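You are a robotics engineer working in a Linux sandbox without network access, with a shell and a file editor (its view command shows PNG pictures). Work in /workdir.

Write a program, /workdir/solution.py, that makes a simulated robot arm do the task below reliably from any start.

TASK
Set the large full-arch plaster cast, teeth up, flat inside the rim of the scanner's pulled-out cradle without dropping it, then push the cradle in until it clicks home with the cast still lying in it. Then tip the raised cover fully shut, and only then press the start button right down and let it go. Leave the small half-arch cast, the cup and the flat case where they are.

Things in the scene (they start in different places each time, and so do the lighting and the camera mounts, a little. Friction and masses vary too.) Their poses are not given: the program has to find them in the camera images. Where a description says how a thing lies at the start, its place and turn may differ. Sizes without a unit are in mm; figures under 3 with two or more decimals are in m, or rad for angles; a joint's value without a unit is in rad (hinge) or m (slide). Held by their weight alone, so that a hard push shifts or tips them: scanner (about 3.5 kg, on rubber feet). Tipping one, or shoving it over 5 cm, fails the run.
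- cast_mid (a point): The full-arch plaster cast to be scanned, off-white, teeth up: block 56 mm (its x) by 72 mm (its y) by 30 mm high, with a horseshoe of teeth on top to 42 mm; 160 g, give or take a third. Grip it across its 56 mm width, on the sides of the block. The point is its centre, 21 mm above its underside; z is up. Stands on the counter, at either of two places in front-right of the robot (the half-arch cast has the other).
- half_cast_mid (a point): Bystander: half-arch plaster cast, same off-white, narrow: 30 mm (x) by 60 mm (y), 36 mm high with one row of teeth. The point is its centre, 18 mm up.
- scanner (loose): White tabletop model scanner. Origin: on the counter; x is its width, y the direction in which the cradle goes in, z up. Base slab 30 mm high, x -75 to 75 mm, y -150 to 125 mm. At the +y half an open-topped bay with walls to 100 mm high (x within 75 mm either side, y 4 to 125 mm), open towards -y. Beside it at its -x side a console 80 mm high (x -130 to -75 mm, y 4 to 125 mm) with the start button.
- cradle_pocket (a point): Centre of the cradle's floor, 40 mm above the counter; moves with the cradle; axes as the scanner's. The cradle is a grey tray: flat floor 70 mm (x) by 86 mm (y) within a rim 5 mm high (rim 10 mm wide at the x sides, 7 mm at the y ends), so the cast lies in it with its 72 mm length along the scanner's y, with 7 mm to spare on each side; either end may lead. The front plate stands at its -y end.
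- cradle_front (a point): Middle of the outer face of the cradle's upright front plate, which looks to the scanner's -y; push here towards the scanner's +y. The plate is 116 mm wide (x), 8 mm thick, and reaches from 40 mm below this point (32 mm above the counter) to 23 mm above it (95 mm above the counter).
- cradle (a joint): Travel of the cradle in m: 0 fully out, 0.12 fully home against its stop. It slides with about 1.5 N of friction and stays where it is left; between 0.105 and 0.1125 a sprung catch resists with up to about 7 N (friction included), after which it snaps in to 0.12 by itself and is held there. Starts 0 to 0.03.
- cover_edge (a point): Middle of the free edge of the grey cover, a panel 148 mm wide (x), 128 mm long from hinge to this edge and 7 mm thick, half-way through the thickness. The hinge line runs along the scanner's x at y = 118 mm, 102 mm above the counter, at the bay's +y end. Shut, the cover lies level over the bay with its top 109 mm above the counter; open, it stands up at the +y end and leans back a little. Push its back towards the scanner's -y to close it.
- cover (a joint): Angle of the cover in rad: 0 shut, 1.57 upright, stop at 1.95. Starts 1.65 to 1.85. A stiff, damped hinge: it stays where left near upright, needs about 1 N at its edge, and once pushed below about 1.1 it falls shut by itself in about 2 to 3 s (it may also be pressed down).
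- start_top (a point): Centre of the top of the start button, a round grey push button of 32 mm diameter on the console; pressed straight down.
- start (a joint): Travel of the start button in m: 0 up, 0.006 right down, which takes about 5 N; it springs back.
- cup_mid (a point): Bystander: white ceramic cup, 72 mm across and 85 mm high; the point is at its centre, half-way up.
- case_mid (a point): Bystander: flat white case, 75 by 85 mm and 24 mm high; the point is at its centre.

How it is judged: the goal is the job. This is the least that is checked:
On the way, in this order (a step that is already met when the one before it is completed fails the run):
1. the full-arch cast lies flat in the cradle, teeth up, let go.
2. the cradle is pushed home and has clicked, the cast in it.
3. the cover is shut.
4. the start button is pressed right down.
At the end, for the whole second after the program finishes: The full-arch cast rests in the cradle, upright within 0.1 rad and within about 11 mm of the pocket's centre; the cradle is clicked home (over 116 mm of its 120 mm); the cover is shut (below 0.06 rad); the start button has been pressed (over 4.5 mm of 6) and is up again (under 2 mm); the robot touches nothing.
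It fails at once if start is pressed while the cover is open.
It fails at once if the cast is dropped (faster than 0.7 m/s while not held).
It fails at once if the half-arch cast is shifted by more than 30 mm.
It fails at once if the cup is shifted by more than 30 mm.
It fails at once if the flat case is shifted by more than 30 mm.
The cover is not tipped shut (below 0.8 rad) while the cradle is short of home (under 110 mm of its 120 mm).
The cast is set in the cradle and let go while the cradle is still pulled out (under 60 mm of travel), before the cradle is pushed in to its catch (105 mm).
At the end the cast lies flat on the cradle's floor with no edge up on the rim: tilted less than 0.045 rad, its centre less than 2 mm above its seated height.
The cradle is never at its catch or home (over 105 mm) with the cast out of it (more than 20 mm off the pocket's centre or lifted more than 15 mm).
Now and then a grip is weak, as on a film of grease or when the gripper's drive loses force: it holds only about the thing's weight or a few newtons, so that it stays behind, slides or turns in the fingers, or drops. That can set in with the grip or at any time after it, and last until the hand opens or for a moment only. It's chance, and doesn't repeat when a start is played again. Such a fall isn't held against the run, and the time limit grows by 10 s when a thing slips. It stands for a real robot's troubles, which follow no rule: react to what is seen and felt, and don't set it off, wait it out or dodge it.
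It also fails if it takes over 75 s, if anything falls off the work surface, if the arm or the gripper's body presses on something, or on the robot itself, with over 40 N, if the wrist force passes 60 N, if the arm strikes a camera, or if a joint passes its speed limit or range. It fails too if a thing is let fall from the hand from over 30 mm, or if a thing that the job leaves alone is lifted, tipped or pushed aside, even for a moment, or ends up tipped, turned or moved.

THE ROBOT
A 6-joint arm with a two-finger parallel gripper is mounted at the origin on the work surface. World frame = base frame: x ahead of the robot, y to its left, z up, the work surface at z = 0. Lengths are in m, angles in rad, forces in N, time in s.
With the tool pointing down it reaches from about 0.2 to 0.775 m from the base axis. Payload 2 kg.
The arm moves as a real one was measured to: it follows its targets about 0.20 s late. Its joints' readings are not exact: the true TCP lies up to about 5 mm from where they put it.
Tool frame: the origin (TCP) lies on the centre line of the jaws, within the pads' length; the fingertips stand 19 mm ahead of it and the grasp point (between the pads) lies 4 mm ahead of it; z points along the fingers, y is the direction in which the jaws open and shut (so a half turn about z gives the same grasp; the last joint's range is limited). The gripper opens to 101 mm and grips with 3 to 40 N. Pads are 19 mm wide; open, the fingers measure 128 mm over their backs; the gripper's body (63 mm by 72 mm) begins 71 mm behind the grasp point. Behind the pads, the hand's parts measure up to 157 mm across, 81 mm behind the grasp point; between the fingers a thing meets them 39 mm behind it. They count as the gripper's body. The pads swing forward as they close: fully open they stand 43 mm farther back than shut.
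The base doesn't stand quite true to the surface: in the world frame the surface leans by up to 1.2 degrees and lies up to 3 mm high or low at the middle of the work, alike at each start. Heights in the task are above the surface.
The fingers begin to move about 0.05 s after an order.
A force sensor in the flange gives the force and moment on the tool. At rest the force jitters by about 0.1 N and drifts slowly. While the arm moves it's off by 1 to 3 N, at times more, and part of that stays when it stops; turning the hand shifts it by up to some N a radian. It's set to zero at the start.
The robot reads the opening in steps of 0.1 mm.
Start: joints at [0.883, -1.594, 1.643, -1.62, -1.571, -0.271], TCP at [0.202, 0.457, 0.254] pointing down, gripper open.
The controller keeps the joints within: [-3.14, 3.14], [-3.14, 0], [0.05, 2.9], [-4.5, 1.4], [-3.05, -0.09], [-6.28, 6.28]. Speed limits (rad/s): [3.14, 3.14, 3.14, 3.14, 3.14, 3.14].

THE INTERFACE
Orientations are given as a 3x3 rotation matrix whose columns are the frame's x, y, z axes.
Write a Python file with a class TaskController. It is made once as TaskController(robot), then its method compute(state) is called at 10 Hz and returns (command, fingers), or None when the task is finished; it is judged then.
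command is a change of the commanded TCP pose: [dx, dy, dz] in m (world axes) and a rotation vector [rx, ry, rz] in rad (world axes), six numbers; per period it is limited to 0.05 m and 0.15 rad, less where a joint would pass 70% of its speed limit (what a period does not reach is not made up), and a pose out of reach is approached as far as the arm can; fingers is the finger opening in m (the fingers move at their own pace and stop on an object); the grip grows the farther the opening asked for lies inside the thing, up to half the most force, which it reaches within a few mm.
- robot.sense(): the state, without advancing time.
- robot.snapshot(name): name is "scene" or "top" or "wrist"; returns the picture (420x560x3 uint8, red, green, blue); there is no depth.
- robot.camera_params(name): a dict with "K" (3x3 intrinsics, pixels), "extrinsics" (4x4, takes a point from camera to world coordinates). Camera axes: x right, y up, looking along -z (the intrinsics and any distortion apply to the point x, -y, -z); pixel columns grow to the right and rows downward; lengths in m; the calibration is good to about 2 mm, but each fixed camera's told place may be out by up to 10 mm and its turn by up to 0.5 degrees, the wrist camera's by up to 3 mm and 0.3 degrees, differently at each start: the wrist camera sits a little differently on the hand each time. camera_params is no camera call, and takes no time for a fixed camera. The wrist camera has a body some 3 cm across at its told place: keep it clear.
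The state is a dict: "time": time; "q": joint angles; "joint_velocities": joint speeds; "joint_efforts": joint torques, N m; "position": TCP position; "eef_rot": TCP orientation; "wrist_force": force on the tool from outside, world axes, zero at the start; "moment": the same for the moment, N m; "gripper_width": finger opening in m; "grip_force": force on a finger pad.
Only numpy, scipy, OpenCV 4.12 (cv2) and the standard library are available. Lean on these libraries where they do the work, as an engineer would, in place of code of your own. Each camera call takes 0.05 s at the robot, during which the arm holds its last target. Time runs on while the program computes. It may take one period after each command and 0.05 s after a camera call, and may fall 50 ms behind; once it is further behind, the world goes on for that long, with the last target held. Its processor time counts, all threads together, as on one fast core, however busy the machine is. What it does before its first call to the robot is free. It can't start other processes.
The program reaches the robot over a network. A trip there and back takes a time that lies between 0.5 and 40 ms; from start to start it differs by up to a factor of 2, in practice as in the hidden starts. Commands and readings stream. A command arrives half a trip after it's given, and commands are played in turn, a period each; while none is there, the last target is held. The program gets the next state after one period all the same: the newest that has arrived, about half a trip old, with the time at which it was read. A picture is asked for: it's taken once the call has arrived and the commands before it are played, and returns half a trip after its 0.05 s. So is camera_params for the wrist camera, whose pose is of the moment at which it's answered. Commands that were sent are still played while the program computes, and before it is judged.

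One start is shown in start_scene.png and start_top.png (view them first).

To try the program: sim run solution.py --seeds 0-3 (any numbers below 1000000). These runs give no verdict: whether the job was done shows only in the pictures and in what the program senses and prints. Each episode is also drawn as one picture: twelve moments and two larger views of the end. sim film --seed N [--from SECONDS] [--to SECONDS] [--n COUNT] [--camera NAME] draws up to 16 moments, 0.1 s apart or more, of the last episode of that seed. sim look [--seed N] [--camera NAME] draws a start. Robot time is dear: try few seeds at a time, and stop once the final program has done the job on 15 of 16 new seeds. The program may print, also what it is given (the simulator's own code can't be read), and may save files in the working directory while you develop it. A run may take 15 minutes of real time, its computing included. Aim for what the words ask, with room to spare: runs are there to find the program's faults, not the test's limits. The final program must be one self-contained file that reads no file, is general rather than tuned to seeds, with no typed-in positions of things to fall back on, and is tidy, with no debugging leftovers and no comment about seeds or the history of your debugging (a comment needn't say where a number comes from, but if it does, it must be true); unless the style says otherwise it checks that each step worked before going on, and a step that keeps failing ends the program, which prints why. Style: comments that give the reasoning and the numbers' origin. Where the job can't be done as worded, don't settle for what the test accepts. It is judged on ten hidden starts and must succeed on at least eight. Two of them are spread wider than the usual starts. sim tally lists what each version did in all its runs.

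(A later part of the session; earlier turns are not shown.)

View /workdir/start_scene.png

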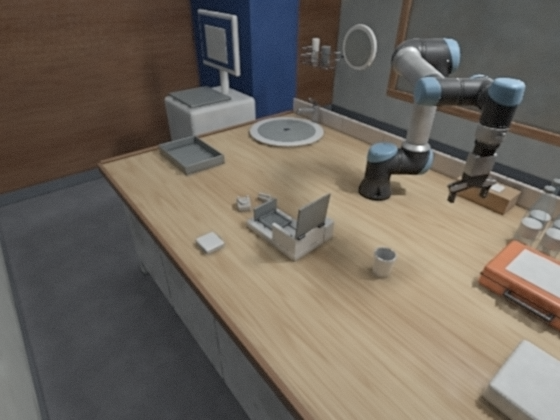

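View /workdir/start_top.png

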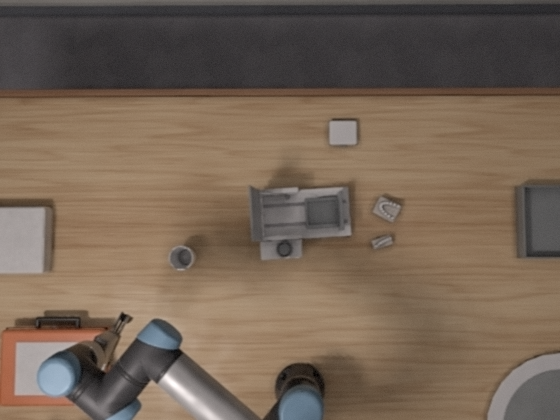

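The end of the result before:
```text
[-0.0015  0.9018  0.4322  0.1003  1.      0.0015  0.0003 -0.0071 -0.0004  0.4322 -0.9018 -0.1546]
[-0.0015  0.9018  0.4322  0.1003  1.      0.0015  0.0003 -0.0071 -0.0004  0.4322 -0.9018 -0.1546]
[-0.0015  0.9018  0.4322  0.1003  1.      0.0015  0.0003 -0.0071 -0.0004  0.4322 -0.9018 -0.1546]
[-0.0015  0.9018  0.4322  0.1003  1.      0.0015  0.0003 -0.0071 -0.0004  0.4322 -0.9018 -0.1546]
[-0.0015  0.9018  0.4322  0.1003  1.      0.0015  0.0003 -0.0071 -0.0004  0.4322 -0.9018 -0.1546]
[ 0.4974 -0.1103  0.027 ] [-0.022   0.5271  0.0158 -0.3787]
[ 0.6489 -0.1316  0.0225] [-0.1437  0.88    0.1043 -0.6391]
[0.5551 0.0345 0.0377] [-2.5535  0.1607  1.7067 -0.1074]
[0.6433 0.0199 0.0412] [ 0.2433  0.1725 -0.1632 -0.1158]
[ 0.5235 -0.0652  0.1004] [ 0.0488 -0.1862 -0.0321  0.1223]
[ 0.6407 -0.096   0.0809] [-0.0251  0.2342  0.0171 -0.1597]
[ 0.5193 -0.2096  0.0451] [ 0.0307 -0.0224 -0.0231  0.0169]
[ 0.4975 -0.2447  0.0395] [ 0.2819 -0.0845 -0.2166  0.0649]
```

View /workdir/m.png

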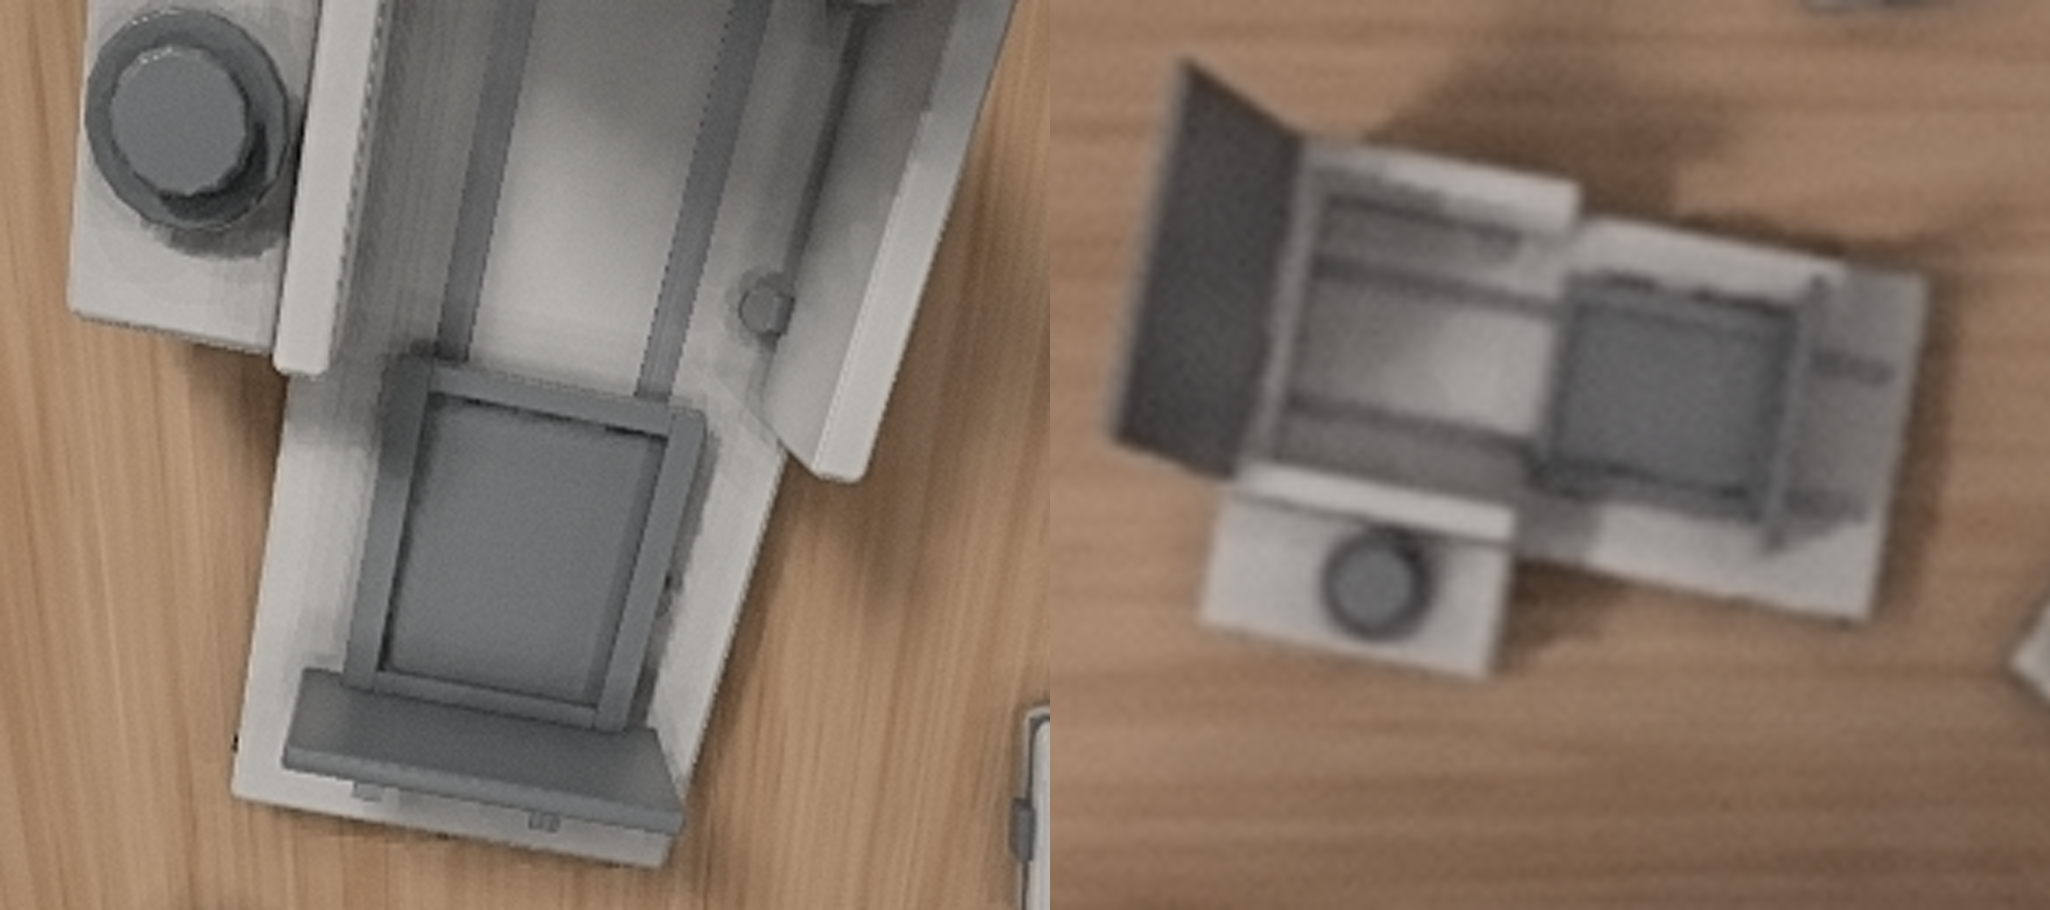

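```bash
cd /workdir; cat > t1.py <<'E'
import pickle,cv2,numpy as np
from scipy.optimize import least_squares
np.set_printoptions(precision=1,suppress=True,linewidth=200)
L=pickle.load(open('d/p0.pkl','rb'))
W=[l for l in L if l[0]=='wrist']
def proj(cp,P):
    E=cp['extrinsics'];q=(P-E[:3,3])@E[:3,:3]*[1,-1,-1];u=q@cp['K'].T;return u[...,:2]/u[...,2:]
out=[];o2=[]
a=np.deg2rad(57.5+0);c,s=np.cos(a),np.sin(a)
for i in (2,3,1):
    g=(np.arange(200)-99.5)*.0005
    X,Y=np.meshgrid(g,-g)
    P=np.stack([.4855+c*X-s*Y,-.2125+s*X+c*Y,0*X+.041],-1)
    r=cv2.remap(W[i][1],proj(W[i][2],P).astype('f4'),None,cv2.INTER_CUBIC)
    l=np.log(r[...,2].astype('f4')+5)
    d=cv2.GaussianBlur(l,None,3.5)-cv2.GaussianBlur(l,None,7)
    out.append(cv2.resize(r[...,::-1],None,fx=3,fy=3,interpolation=cv2.INTER_CUBIC));o2.append(cv2.resize(cv2.cvtColor(np.clip(128+d*1200,0,255).astype('u1'),8),None,fx=3,fy=3))
    pk=(d==cv2.dilate(d,np.ones((7,7))))&(d>.03)
    print(np.c_[X[pk]*1e3,Y[pk]*1e3,d[pk]*100].T)
cv2.imwrite('m.png',np.vstack([np.hstack(out),np.hstack(o2)]))
E
python3 t1.py
```

View /workdir/m.png

```text
[[-44.8  -4.8  35.8 -10.8  47.2  38.8   4.2 -16.8  28.2   1.8  -3.3   6.2 -19.2  -7.8  11.2 -31.2  28.8 -12.8  49.8   2.3  28.2  14.8 -31.8 -17.2  -4.2  17.8  28.2   7.8  -5.2 -31.8 -20.2  19.2
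    9.2  27.2 -32.8 -21.2  19.2 -10.2  25.8   8.8 -33.8  49.8  20.8 -23.8 -13.8   0.2  14.8  30.8]
 [ 49.8  49.8  49.8  44.2  38.8  33.2  32.2  31.8  30.8  19.8  18.8  18.2  15.2  14.2  13.2  12.8  12.8   7.2   7.2   6.2   5.8   5.2   4.8  -2.3  -2.3  -4.2  -4.8  -7.2  -9.2 -10.8 -13.8 -15.8
  -18.2 -19.8 -22.2 -26.8 -28.8 -31.2 -31.8 -32.2 -34.2 -37.2 -44.2 -49.8 -49.8 -49.8 -49.8 -49.8]
 [  3.4   3.3   3.9   3.2   3.9   3.9  11.2  13.9  15.6  10.5  12.7  11.7  16.2  15.1  16.2   5.2  10.6  17.9   3.   11.5  11.2  19.1   4.3  20.6   3.6  17.4  10.3   7.6   3.4   5.9  23.1  16.
    6.8   9.3   3.6  25.9  15.3  15.3  11.9  17.4   5.    3.1   6.8   8.3  10.   11.8  10.4   3.1]]
[[-40.8  -2.3  20.2  35.8  49.8  44.8  39.2   2.8  17.8 -15.8  29.2  -2.3   6.8  29.2 -18.2  -7.8 -29.8  11.2 -18.2 -29.8 -12.2  29.2  44.8  15.2   5.8  -1.8  28.8 -17.2  17.8   8.2  28.2 -30.8
  -19.8  10.2  19.8  27.8   9.8 -31.2 -20.8  19.2  -9.8   1.8   9.2  25.8 -32.2 -20.8 -11.2  15.2 -34.2 -19.2  -3.8   9.8  24.8]
 [ 49.8  49.8  49.8  49.8  39.8  37.8  34.2  32.8  32.2  31.8  30.8  18.2  17.8  17.2  14.2  14.2  12.8  12.8   8.2   6.8   6.8   6.8   6.8   5.2   1.8   0.8  -1.8  -2.8  -4.8  -7.2  -9.8 -11.8
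  -14.2 -15.2 -16.2 -20.2 -20.8 -21.2 -27.2 -29.2 -29.8 -30.2 -30.8 -30.8 -32.8 -44.2 -45.2 -45.8 -49.8 -49.8 -49.8 -49.8 -49.8]
 [  3.    4.6   3.7   3.4   3.6   3.3   3.1  10.6  10.2  13.8  15.1  12.6  12.8   8.7  12.   13.9   3.8  18.5  12.1   3.6  15.2  10.7   3.4  20.6  11.3   4.4   9.4  21.2  19.4   8.7   9.1   4.5
   23.5   6.9  17.3   9.1   6.7   3.2  26.5  17.1  14.2  15.3  16.9  10.    4.3   4.8   3.9   5.9   3.5   3.1   6.9   7.2   4.3]]
[[ -3.3  20.8   7.8  -3.3  22.2 -11.8 -18.8 -32.8  33.2 -40.2   9.2   0.8  -7.2 -23.8 -36.2  17.8  45.8 -42.2  -2.3  36.2 -49.8 -10.8 -19.8 -22.2 -31.8   8.2 -42.8 -49.8  -3.8  20.8  -8.8  10.8
  -29.2  22.8 -42.2 -13.2   3.8  15.8  -3.8  35.8  26.8 -16.8  18.2  35.8  -7.8  27.8   0.2 -19.8  19.8 -49.8 -10.8  28.8  -1.2 -20.8  43.3  19.2 -43.8  -4.8   6.8  33.2  49.8 -42.2  49.8 -40.2
  -49.8   1.2  10.2  21.2  28.8  40.2]
 [ 49.8  49.8  46.2  44.8  44.2  43.8  43.3  42.2  42.2  40.8  40.2  38.8  36.8  34.8  33.2  31.2  31.2  30.8  30.2  30.2  28.8  28.8  27.8  27.2  25.8  25.2  22.2  18.8  17.2  15.2  13.8  11.8
   10.2   9.8   7.2   5.2   4.2   4.2   3.3   2.8  -1.2  -4.2  -5.8  -5.8  -8.8 -10.2 -11.2 -15.8 -17.2 -18.8 -22.2 -23.2 -24.2 -28.2 -28.8 -31.2 -31.8 -32.2 -32.8 -33.8 -36.8 -37.2 -41.2 -43.3
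  -49.8 -49.8 -49.8 -49.8 -49.8 -49.8]
 [  4.3  24.6   7.6   5.7  19.2  13.5  15.4  16.6   3.1  13.4  10.1   7.6  10.1  17.5  19.8  21.6   8.4  42.6   6.6   7.7   8.7   9.4   9.    9.    9.7  14.7  14.2  10.4  25.9   4.4  25.8  17.7
   12.9   5.2  14.4  19.5   9.9  18.    4.8   5.5   4.8  20.9  16.7   6.3   6.5   5.5   3.4  21.5  14.2   6.6   7.7   6.1   3.4  20.3   8.4  17.2  23.   15.1  14.3  23.    9.5  23.5   7.8  24.4
    7.5   9.5  10.   12.    5.1   9.1]]
```

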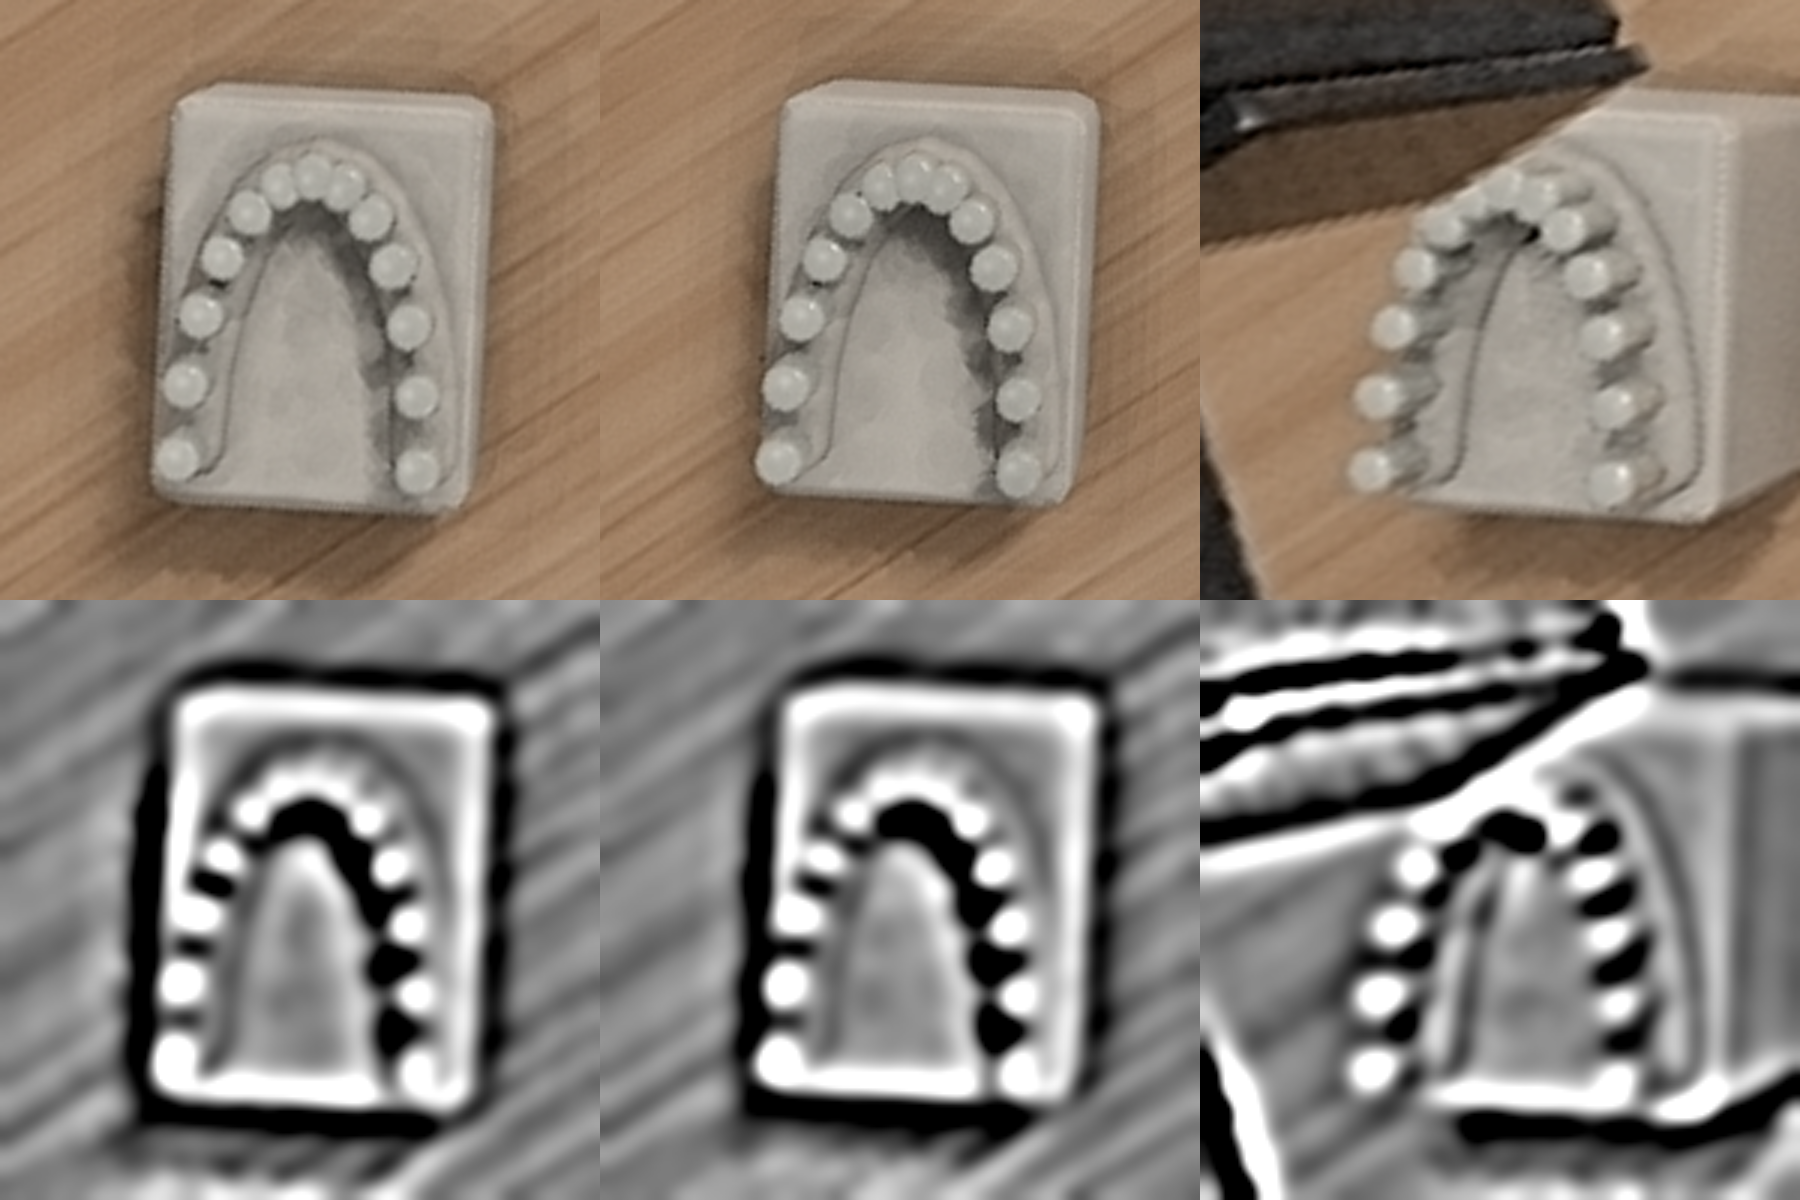

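```bash
cd /workdir; cat > vision.py <<'E'
"""Load a plaster cast into the model scanner, shut it and start the scan.

The top camera gives rough places (it may be 2 cm out); the wrist camera gives the exact
ones, by fitting the edges of the known shapes. Every contact is made under watch of the
force sensor, and every step is checked before the next one begins.
Lengths are in m; "pose" is a 4x4 matrix from a thing's own frame to the world.
"""
import cv2
import numpy as np
from scipy.ndimage import map_coordinates
from scipy.optimize import least_squares
from scipy.spatial.transform import Rotation

cv2.setNumThreads(1)        # all threads' time is charged, so more of them gain nothing
MM = 1e-3

# ---------------------------------------------------------------- shapes
# Sizes are the task's, except these, which were measured in wrist pictures.
POCKET_OUT = -66 * MM                         # scanner y of the pocket's centre at travel 0
BUTTON = np.array([-102, 62, 92]) * MM        # top of the start button, scanner frame
WALL_INSIDE = 63                              # scanner x of the bay walls' inner faces, mm
_ARCH = np.radians(np.arange(-90, 91, 15))    # 13 teeth on a half ellipse, cast frame
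TEETH = np.c_[20 * np.sin(_ARCH), 48 * np.cos(_ARCH) - 25, np.full(13, 41)] * MM

FLOOR = 40 * MM                               # the cradle's floor above the counter
PLATE = 58 * MM                               # pocket's centre to the plate's outer face
HOME = 120 * MM
HINGE = np.array([0, 118, 102]) * MM


def pose(position, rotation=np.eye(3)):
    result = np.eye(4)
    result[:3, :3], result[:3, 3] = rotation, position
    return result


def turn(axis, angle):
    return Rotation.from_euler(axis, angle).as_matrix()


def apply(frame, points):
    return np.asarray(points) @ frame[:3, :3].T + frame[:3, 3]


def yaw_of(frame):
    return np.arctan2(frame[1, 0], frame[0, 0])


def nudge(frame, change):
    """The frame shifted by change[:3] and turned by change[3:6], in its own axes."""
    return frame @ pose(change[:3], Rotation.from_rotvec(change[3:6]).as_matrix())


def lines(*paths, step=5):
    """Samples along polylines given in mm, as rows of (point, unit tangent)."""
    rows = []
    for path in paths:
        path = np.array(path, float)
        for a, b in zip(path, path[1:]):
            length = np.linalg.norm(b - a)
            # Corners are rounded, so the last 3 mm are left out.
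            for s in np.linspace(3, length - 3, max(2, int(length / step))):
                rows.append([(a + (b - a) * s / length) * MM, (b - a) / length])
    return np.array(rows)


def ring(centre, radius, count):
    a = np.linspace(0, 2 * np.pi, count, endpoint=False)
    return np.stack([centre + radius * np.c_[np.cos(a), np.sin(a), 0 * a],
                     np.c_[-np.sin(a), np.cos(a), 0 * a]], axis=1)


def rectangle(x, y, z):
    return [(-x, -y, z), (x, -y, z), (x, y, z), (-x, y, z), (-x, -y, z)]


def moved(edges, frame):
    return np.stack([apply(frame, edges[:, 0]), edges[:, 1] @ frame[:3, :3].T], axis=1)


BODY_EDGES = np.concatenate([
    lines([(-75, 4, 30), (-75, -150, 30), (75, -150, 30), (75, 4, 30)],
          [(-75, 4, 80), (-130, 4, 80), (-130, 125, 80)],
          *[[(s * 75, 110, 100), (s * 75, 4, 100), (s * WALL_INSIDE, 4, 100),
             (s * WALL_INSIDE, 110, 100)] for s in (-1, 1)], step=7),
    ring(BUTTON, 16 * MM, 16)])
# The cradle's frame lies on the counter below the pocket's centre.
CRADLE_EDGES = lines([(-45, -50, 45), (-45, 50, 45), (45, 50, 45), (45, -50, 45)],
                     rectangle(35, 43, 45),
                     [(-58, -50, 45), (-58, -50, 95)], [(58, -50, 45), (58, -50, 95)],
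                     [(-58, -58, 95), (58, -58, 95)], step=4)
# The cover's frame lies on the hinge line; these are the edges of its outer face.
COVER_EDGES = lines([(-74, -10, 7), (-74, -128, 7), (74, -128, 7), (74, -10, 7)], step=4)
TEETH_EDGES = np.concatenate([ring(tooth, 3.6 * MM, 8) for tooth in TEETH[[0, 1, 2, 3, 4, 8, 9, 10, 11, 12]]])


def cradle_pose(scanner, travel):
    return scanner @ pose([0, POCKET_OUT + travel, 0])


def cover_pose(scanner, angle):
    return scanner @ pose(HINGE, turn("x", -angle))


def block_outline(cast, eye):
    """Those edges of the cast's block that stand against the background, seen from eye."""
    eye = apply(np.linalg.inv(cast), eye) / MM
    corners = rectangle(28, 36, 0)
    paths = []
    for a, b, side_seen in zip(corners, corners[1:],
                               (eye[1] < -36, eye[0] > 28, eye[1] > 36, eye[0] < -28)):
        z = 1 if side_seen else 29        # 1 mm in from the ends for the rounded edges
        paths.append([(*a[:2], z), (*b[:2], z)])
    return lines(*paths, step=2.5)


# ---------------------------------------------------------------- pictures
class View:
    """One picture with its calibration."""

    def __init__(self, image, params):
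        self.K, self.frame = np.asarray(params["K"]), np.asarray(params["extrinsics"])
        self.eye = self.frame[:3, 3]
        self.image = image
        rgb = cv2.GaussianBlur(image.astype(np.float32), None, 0.7) + 5
        # Logarithms make contrasts independent of the lighting. Warmth (red over blue)
        # tells the wooden counter from the white and grey things, in shadow too.
        self.light = np.log(rgb.mean(axis=2))
        self.warmth = np.log(rgb[..., 0] / rgb[..., 2])

    def project(self, points):
        pixels = ((points - self.eye) @ self.frame[:3, :3] * [1, -1, -1]) @ self.K.T
        return pixels[..., :2] / pixels[..., 2:]

    def cast_ray(self, pixels, plane):
        """Where the pixels' rays meet the plane z = 0 of the given frame."""
        rays = np.c_[pixels, np.ones(len(pixels))] @ np.linalg.inv(self.K).T
        rays = rays * [1, -1, -1] @ self.frame[:3, :3].T
        reach = (plane[:3, 3] - self.eye) @ plane[:3, 2] / (rays @ plane[:3, 2])
        return self.eye + rays * reach[:, None]

    def rectify(self, channel, plane, half, cell):
        """Square map of the plane's z = 0; rows run along its y and columns along its x."""
        axis = np.arange(-round(half / cell), round(half / cell) + 1) * cell
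        x, y = np.meshgrid(axis, axis)
        pixels = self.project(apply(plane, np.dstack([x, y, 0 * x]))).astype(np.float32)
        return cv2.remap(channel, pixels, None, cv2.INTER_LINEAR,
                         borderMode=cv2.BORDER_REPLICATE), axis

    def normals(self, edges):
        pixels = self.project(edges[:, 0])
        along = self.project(edges[:, 0] + MM * edges[:, 1]) - pixels
        along /= np.linalg.norm(along, axis=1, keepdims=True)
        return pixels, along[:, ::-1] * [1, -1]

    def contrast(self, pixels, normals):
        """Step in brightness and warmth across the pixels; zero outside the picture."""
        total = 0
        for channel, weight in ((self.light, 1), (self.warmth, 2)):
            a, b = (map_coordinates(channel, np.moveaxis(p, -1, 0)[::-1], order=1, cval=np.nan)
                    for p in (pixels + normals, pixels - normals))
            total = total + (weight * (a - b)) ** 2
        return np.nan_to_num(np.sqrt(total))

    def support(self, edges):
        """How well the picture shows the edges, from 0 to 1."""
        return np.tanh(self.contrast(*self.normals(edges)) / 0.15).mean()

    def match(self, edges, reach):
        """For each edge sample: the best image edge within reach pixels, its normal, a weight."""
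        pixels, normals = self.normals(edges)
        offsets = np.arange(-reach, reach + 0.1, 0.25)
        strength = self.contrast(pixels[:, None] + offsets[:, None] * normals[:, None],
                                 normals[:, None])
        peak = (strength > np.roll(strength, 1, 1)) & (strength >= np.roll(strength, -1, 1))
        peak[:, [0, -1]] = False
        score = peak * strength * np.exp(-(offsets / reach) ** 2)
        best = score.argmax(axis=1)
        found = score.max(axis=1)
        weight = np.where(found > 0.04, np.tanh(found / 0.15), 0)    # below this lies noise
        return pixels + offsets[best, None] * normals, normals, weight


def fit_edges(views, model, spread, reaches=(6, 4, 3, 2)):
    """Parameters that lay the model's edges on the views' edges, and the share that match.

    model(parameters, view) gives edges in the world. The parameters start at zero, and
    spread is how far each is expected to lie from that.
    """
    spread = np.array(spread)
    x = np.zeros(len(spread))
    for reach in reaches:
        matches = [view.match(model(x, view), reach) for view in views]

        def misses(x):
            return np.concatenate([
                weight * ((view.project(model(x, view)[:, 0]) - target) * normal).sum(axis=1)
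                for view, (target, normal, weight) in zip(views, matches)])

        x = least_squares(lambda x: np.r_[misses(x), x / spread], x, x_scale=spread,
                          loss="soft_l1", f_scale=0.5, max_nfev=5).x
    weight = np.concatenate([match[2] for match in matches])
    return x, np.mean((weight > 0) & (np.abs(misses(x)) < 1.2 * weight))


class Overview:
    """The top picture as a map of what is not counter, within the arm's reach."""
    CELL = 3 * MM

    def __init__(self, view):
        self.plane = pose([0.48, 0, 0.035])     # middle of the reach, at the things' usual height
        warmth, self.axis = view.rectify(view.warmth, self.plane, 0.55, self.CELL)
        light, _ = view.rectify(view.light, self.plane, 0.55, self.CELL)
        x, y = np.meshgrid(self.axis + self.plane[0, 3], self.axis)
        self.reachable = (np.hypot(x, y) > 0.2) & (np.hypot(x, y) < 0.8) & (x > 0.15)
        # Most of the reach is bare counter; grey things have about a third of its warmth.
        self.things = (warmth < 0.62 * np.median(warmth[self.reachable])).astype(np.uint8)
        self.things = cv2.morphologyEx(self.things, cv2.MORPH_OPEN, np.ones((3, 3)))
        self.light = light

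    def place(self, column, row):
        return np.array([self.plane[0, 3] + self.axis[0] + column * self.CELL,
                         self.axis[0] + row * self.CELL, 0])

    def find_scanner(self):
        """Match the footprint of slab and console, with bare counter round it, at all turns."""
        x, y = np.meshgrid(*[np.arange(-65, 66) * self.CELL / MM] * 2)

        def footprint(margin):
            return (((abs(x) < 75 + margin) & (y > -150 - margin) & (y < 125))
                    | ((x > -130 - margin) & (x < 0) & (y > 4 - margin) & (y < 125 + margin)))

        border = footprint(24) & ~footprint(3) & (y < 110)      # the cover overhangs the +y end
        template = (footprint(0) / footprint(0).sum() - border / border.sum()).astype(np.float32)
        things = self.things.astype(np.float32)

        def best_at(degrees):
            turned = cv2.warpAffine(template, cv2.getRotationMatrix2D((65, 65), -degrees, 1), (131, 131))
            score = cv2.filter2D(things, -1, turned) * self.reachable
            _, top, _, where = cv2.minMaxLoc(score)
            return top, degrees, where

        rough = max(best_at(degrees) for degrees in range(-180, 180, 10))[1]
        score, degrees, where = max(best_at(rough + d) for d in range(-6, 7, 2))
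        return pose(self.place(*where), turn("z", np.radians(degrees))), score

    def small_things(self, scanner):
        """Centre, short and long side of the loose things that lie beside the scanner."""
        x, y = np.meshgrid(self.axis + self.plane[0, 3], self.axis)
        x, y, _ = np.moveaxis(apply(np.linalg.inv(scanner), np.dstack([x, y, 0 * x])) / MM, -1, 0)
        own = ((abs(x) < 83) & (y > -158) & (y < 200)) | ((x > -140) & (x < 0) & (y > -5) & (y < 140))
        contours, _ = cv2.findContours(self.things * ~own, cv2.RETR_EXTERNAL, cv2.CHAIN_APPROX_NONE)
        found = []
        for contour in contours:
            (column, row), sides, degrees = cv2.minAreaRect(contour)
            short, long = (np.sort(sides) + 1) * self.CELL
            if self.reachable[round(row), round(column)] and short > 15 * MM and long < 150 * MM:
                yaw = np.radians(degrees + (90 if sides[0] > sides[1] else 0))
                found.append((pose(self.place(column, row), turn("z", yaw)), short, long))
        return found


def search_travel(view, scanner, low, high):
    options = np.arange(low, high, MM)
    return max(options, key=lambda t: view.support(moved(CRADLE_EDGES, cradle_pose(scanner, t))))


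def fit_scanner(views, rough):
    """The scanner's pose, the cradle's travel and the share of edges that match."""
    view = views[0]
    # The rough pose may be 25 mm out. A small shift of the scanner is nearly a shift of its
    # picture, so the outline is slid over the picture, at a few turns.
    shifts = np.stack(np.meshgrid(*[np.arange(-32, 33, 2.0)] * 2), axis=-1).reshape(-1, 2)
    options = []
    for yaw in np.radians(np.arange(-3, 3.1, 1.5)):
        frame = rough @ pose([0, 0, 0], turn("z", yaw))
        pixels, normals = view.normals(moved(BODY_EDGES[::2], frame))
        score = np.tanh(view.contrast(pixels + shifts[:, None], 1.5 * normals) / 0.2).mean(axis=1)
        options.append((score.max(), yaw, shifts[score.argmax()], frame))
    _, _, shift, start = max(options)
    middle = start @ pose([0, 0, 0.06])
    start[:3, 3] += view.cast_ray([view.project(middle[:3, 3]) + shift], middle)[0] - middle[:3, 3]

    spread = [0.02, 0.02, 0.005, 0.01, 0.01, 0.05]
    x, _ = fit_edges(views, lambda x, _: moved(BODY_EDGES, nudge(start, x)), spread, (8, 5))
    start = nudge(start, x)
    travel = search_travel(views[-1], start, -10 * MM, 60 * MM)

    def model(x, _):
        frame = nudge(start, x)
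        return np.concatenate([moved(BODY_EDGES, frame),
                               moved(CRADLE_EDGES, cradle_pose(frame, travel + x[6]))])

    x, share = fit_edges(views, model, spread + [0.01], (4, 3, 2))
    return nudge(start, x), travel + x[6], share


def search_teeth(view, plane, half):
    """Best cast pose standing on the plane within half of its origin, and its score.

    The teeth are bright beads with dark gaps between them on any background, and only the
    full arch, teeth up, has two rows of them.
    """
    top = plane @ pose([0, 0, TEETH[0, 2]])
    light, axis = view.rectify(view.light, top, half + 0.04, MM)
    light = cv2.GaussianBlur(light, None, 1.3)
    size = len(axis) - 80
    pairs = [(i, i + 1) for i in (0, 1, 2)] + [(i, i - 1) for i in (12, 11, 10)]
    pairs += [(j, i) for i, j in pairs]
    beads = np.array([TEETH[i] for i, _ in pairs] + list(TEETH[4:9]))
    gaps = np.array([(TEETH[i] + TEETH[j]) / 2 for i, j in pairs]
                    + list(TEETH[4:9] * [0.5, 1, 1] - [0, 5.5 * MM, 0]))
    best = (-1, None)
    for yaw in np.radians(np.arange(0, 360, 4)):
        rotation = turn("z", yaw)
        score = np.zeros((size, size), np.float32)
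        for (bx, by, _), (gx, gy, _) in zip(*(np.rint(p @ rotation.T / MM).astype(int) + 40
                                              for p in (beads, gaps))):
            step = light[by:by + size, bx:bx + size] - light[gy:gy + size, gx:gx + size]
            score += np.minimum(step, 0.15)       # so that one strong edge cannot win alone
        _, top_score, _, (column, row) = cv2.minMaxLoc(score)
        if top_score > best[0]:
            best = top_score, plane @ pose([axis[column + 40], axis[row + 40], 0], rotation)
    return best[1], best[0] / (0.15 * len(beads))


def fit_cast(views, start, spread):
    edges = {view: np.concatenate([block_outline(start, view.eye), TEETH_EDGES]) for view in views}
    x, share = fit_edges(views, lambda x, view: moved(edges[view], nudge(start, x)), spread, (4, 3, 2))
    return nudge(start, x), share
E
cat > dbg.py <<'E'
import pickle,cv2,numpy as np,time
np.set_printoptions(precision=2,suppress=True,linewidth=200)
def draw(v,edges,f=2.5):
    im=cv2.resize(v.image[...,::-1],None,fx=f,fy=f,interpolation=cv2.INTER_CUBIC)
    for p in v.project(edges[:,0]): cv2.circle(im,tuple(np.rint(((p+.5)*f-.5)*8).astype(int)),10,(0,0,255),-1,cv2.LINE_AA,3)
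    return im
def show(T): 
    from scipy.spatial.transform import Rotation as R
    return np.r_[T[:3,3]*1e3,np.degrees(T[:2,2]),np.degrees(np.arctan2(T[1,0],T[0,0]))]
E
cat > t2.py <<'E'
from vision import *; from dbg import *
L=pickle.load(open('d/p0.pkl','rb'))
W=[View(l[1],l[2]) for l in L if l[0]=='wrist']
t=time.process_time();o=Overview(View(*L[0][1:3]));S,sc=o.find_scanner();print(show(S),sc,time.process_time()-t)
for T,a,b in o.small_things(S):print(show(T),a,b)
t=time.process_time();S,tr,sh=fit_scanner(W[:2],S);print(show(S),tr,sh,time.process_time()-t)
e=np.concatenate([moved(BODY_EDGES,S),moved(CRADLE_EDGES,cradle_pose(S,tr))])
for v in W[1:4]:
    t=time.process_time();C,sc=search_teeth(v,pose([.48,-.2,0]),.05);print(show(C),sc,time.process_time()-t)
print('neg',search_teeth(W[1],cradle_pose(S,tr)@pose([0,0,.04]),.08)[1],search_teeth(W[2],pose([.6,-.32,0]),.04)[1])
t=time.process_time();C,sh=fit_cast(W[2:4],C,[.005,.005,.005,.01,.01,.05]);print(show(C),sh,time.process_time()-t)
ce=lambda v:moved(np.concatenate([block_outline(C,v.eye),TEETH_EDGES]),C)
cv2.imwrite('m.png',np.vstack([np.hstack([draw(v,e,3)[:900,500:1400] for v in W[:2]]),np.hstack([draw(v,ce(v),6)[350:1450,1500:2400] for v in W[2:4]])]))
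E
python3 t2.py
```

View /workdir/m.png

```text
[603.  24.   0.   0.  -0. -12.] 0.9140669107437134 0.6656314060000001
[225. 540.   0.   0.   0.  90.] 0.021 0.027
[304.5 417.    0.    0.    0.   45. ] 0.07724621200561524 0.08148885154724121
[726.23 172.15   0.     0.     0.   168.69] 0.015943664073944094 0.044184388160705565
[ 492.58 -205.38    0.      0.      0.     56.31] 0.06124351501464844 0.07705246925354003
[ 618.94 -327.16    0.      0.      0.    139.4 ] 0.03586496543884277 0.06254740905761719
[598.27  23.97   1.21   0.02  -0.27 -10.67] 0.019671854072480337 0.754054054054054 0.4751522009999998
[ 489. -215.    0.    0.    0.   52.] 1.0000000747979856 0.09563052300000008
[ 487. -215.    0.    0.    0.   52.] 1.0000000747979856 0.09635844300000018
[ 487. -215.    0.    0.    0.   52.] 1.0000000747979856 0.09927480400000022
neg 0.7166042982363234 0.6967307539547192
[ 489.78 -214.53   -4.47   -1.27    0.19   54.55] 0.9083333333333333 0.09719732199999997
```

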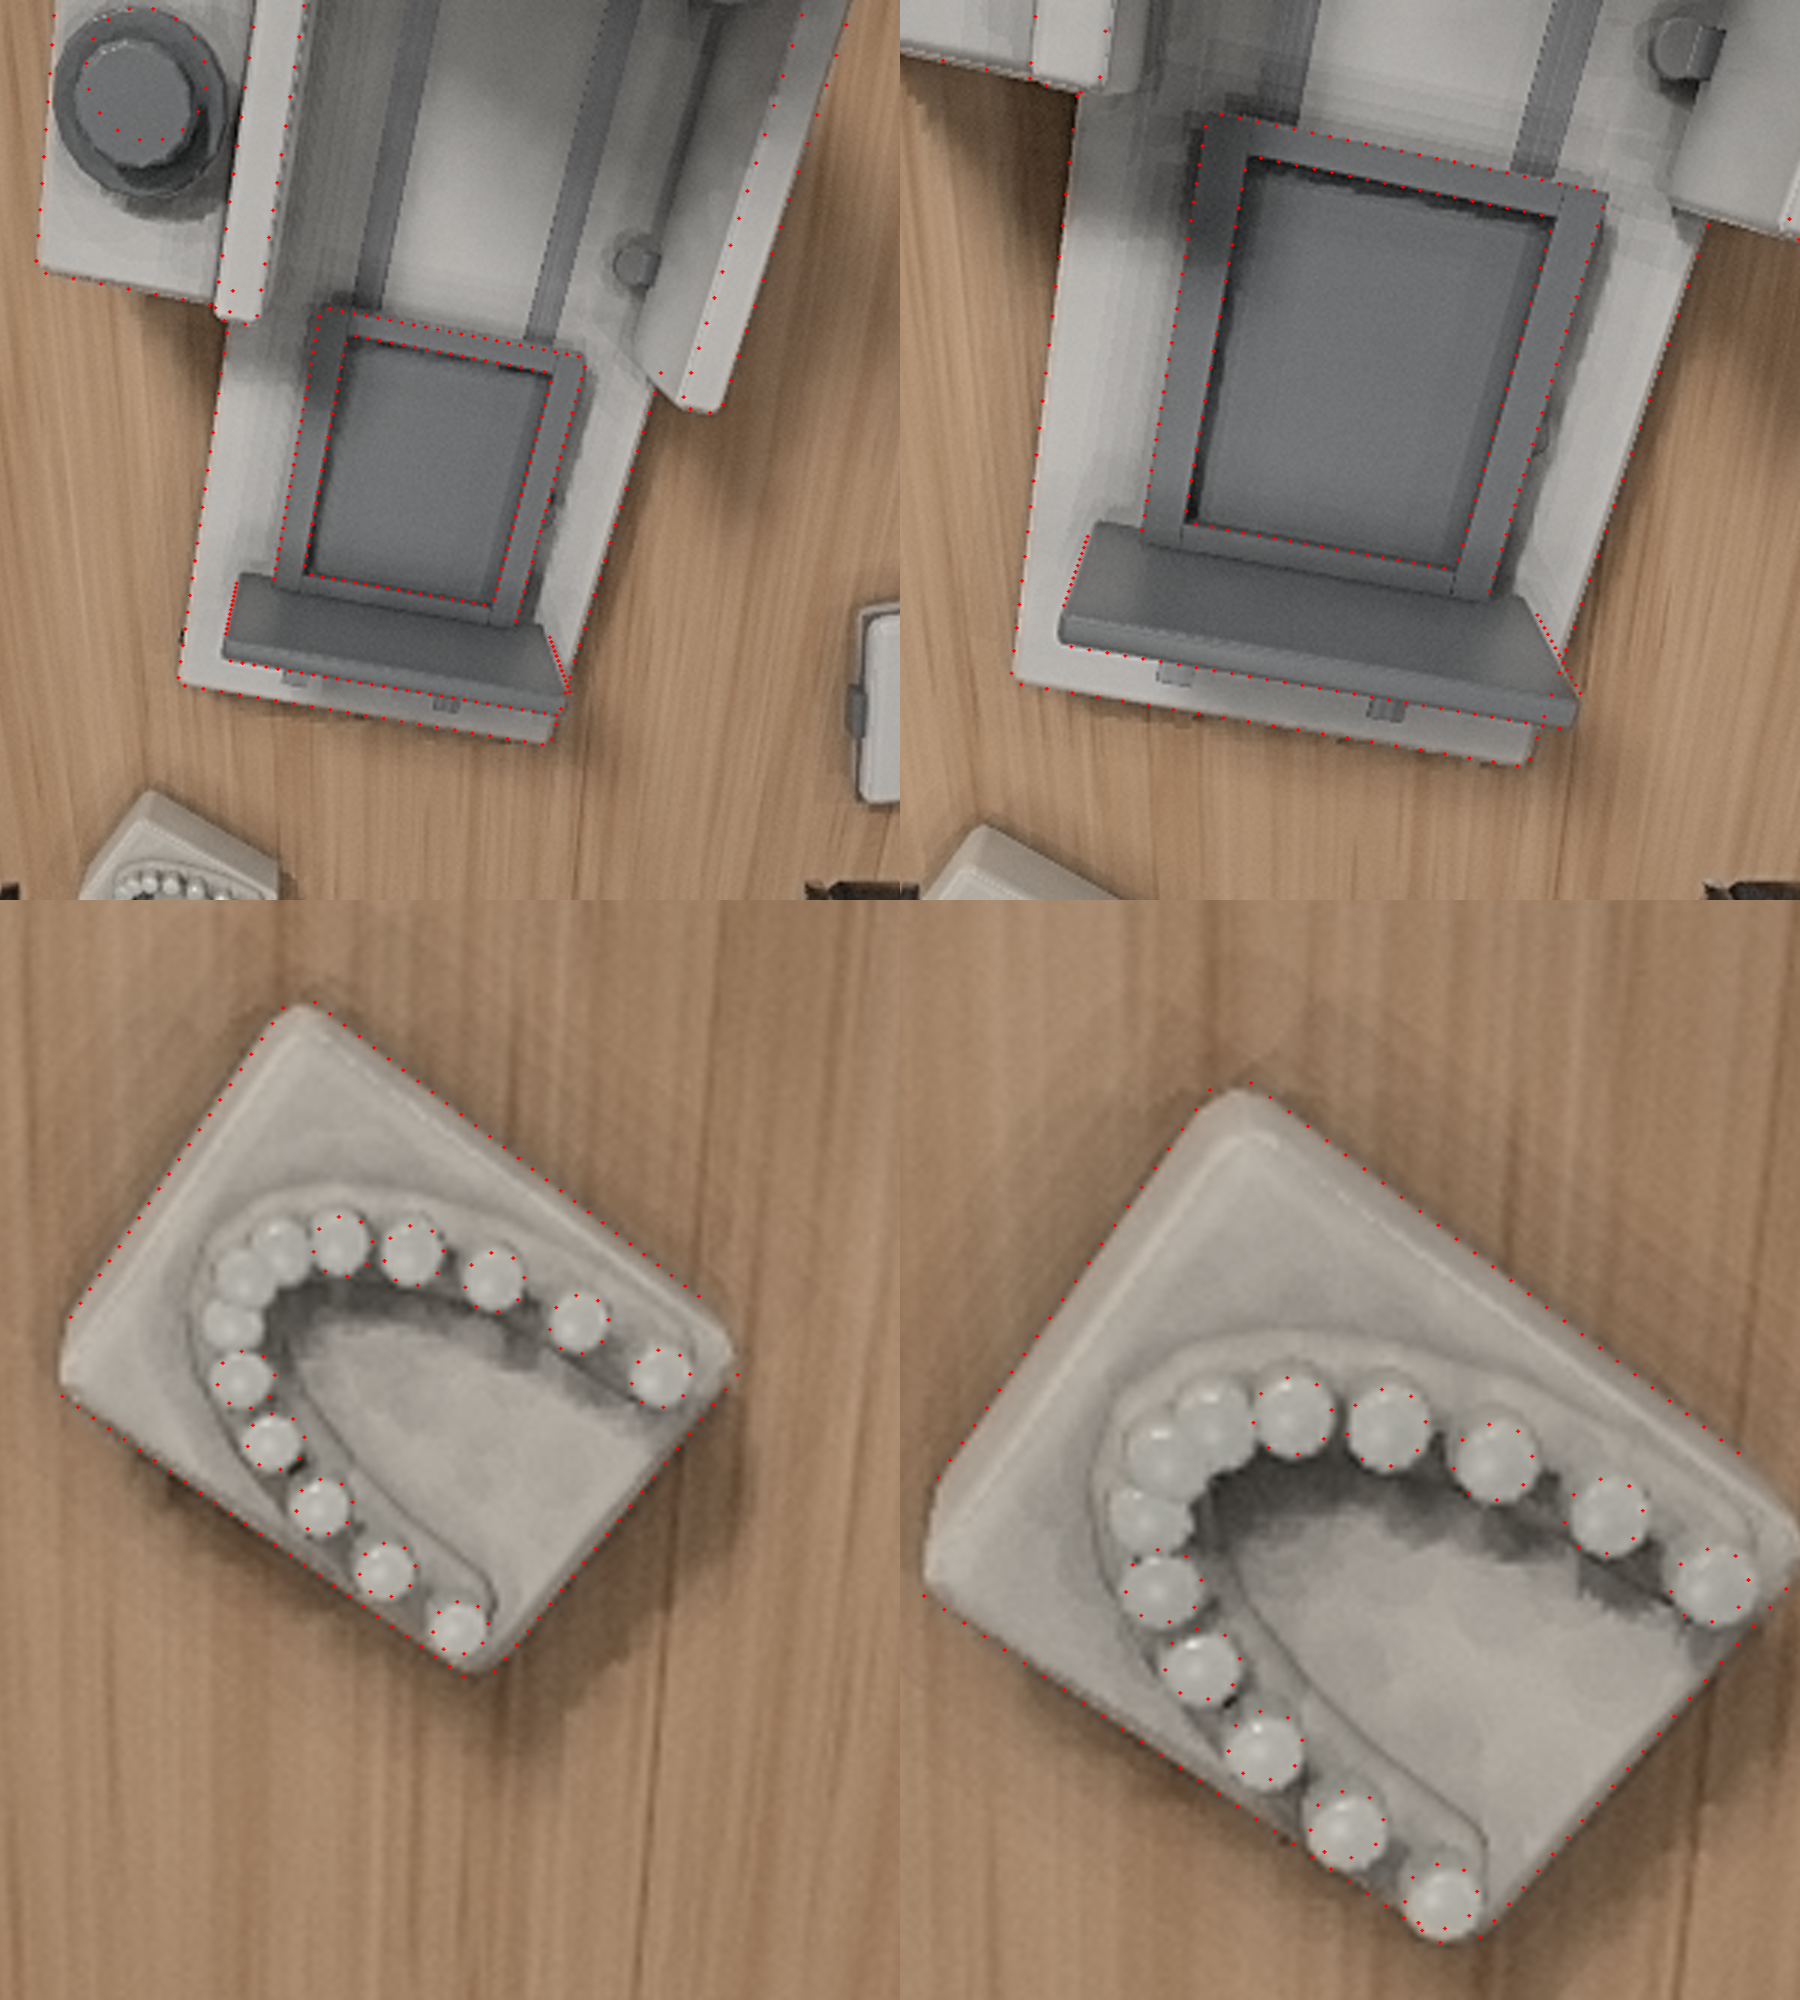

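```bash
cd /workdir; cat >> t2.py <<'E'
v=W[0]
for z in (.080,.083,.088,.092,.096,.1):
    P=v.cast_ray((np.array([[139+500,102],[55+500,102],[225+500,102],[133+500,99],[76+500,99],[191+500,99],[303+500,40],[263+500,318]])+.5)/3-.5,S@pose([0,0,z]))
    print(z,(apply(np.linalg.inv(S),P)[:,:2]*1e3).ravel())
E
python3 t2.py | tail -6
```

```text
0.08 [-104.87   54.66 -127.89   50.36  -81.29   59.07 -106.59   55.11 -122.2    52.19  -90.71   58.08  -62.49   78.21  -61.8     2.96]
0.083 [-104.42   54.79 -127.26   50.52  -81.03   59.16 -106.13   55.23 -121.62   52.34  -90.37   58.18  -62.39   78.14  -61.7     3.5 ]
0.088 [-103.68   55.   -126.21   50.79  -80.6    59.31 -105.37   55.44 -120.64   52.59  -89.82   58.35  -62.21   78.04  -61.54    4.41]
0.092 [-103.08   55.17 -125.37   51.01  -80.26   59.44 -104.75   55.61 -119.86   52.78  -89.38   58.48  -62.07   77.96  -61.4     5.13]
0.096 [-102.49   55.34 -124.53   51.23  -79.92   59.56 -104.14   55.77 -119.08   52.98  -88.94   58.61  -61.93   77.88  -61.27    5.86]
0.1 [-101.89   55.51 -123.69   51.44  -79.58   59.68 -103.53   55.94 -118.3    53.18  -88.49   58.75  -61.79   77.8   -61.14    6.58]
```

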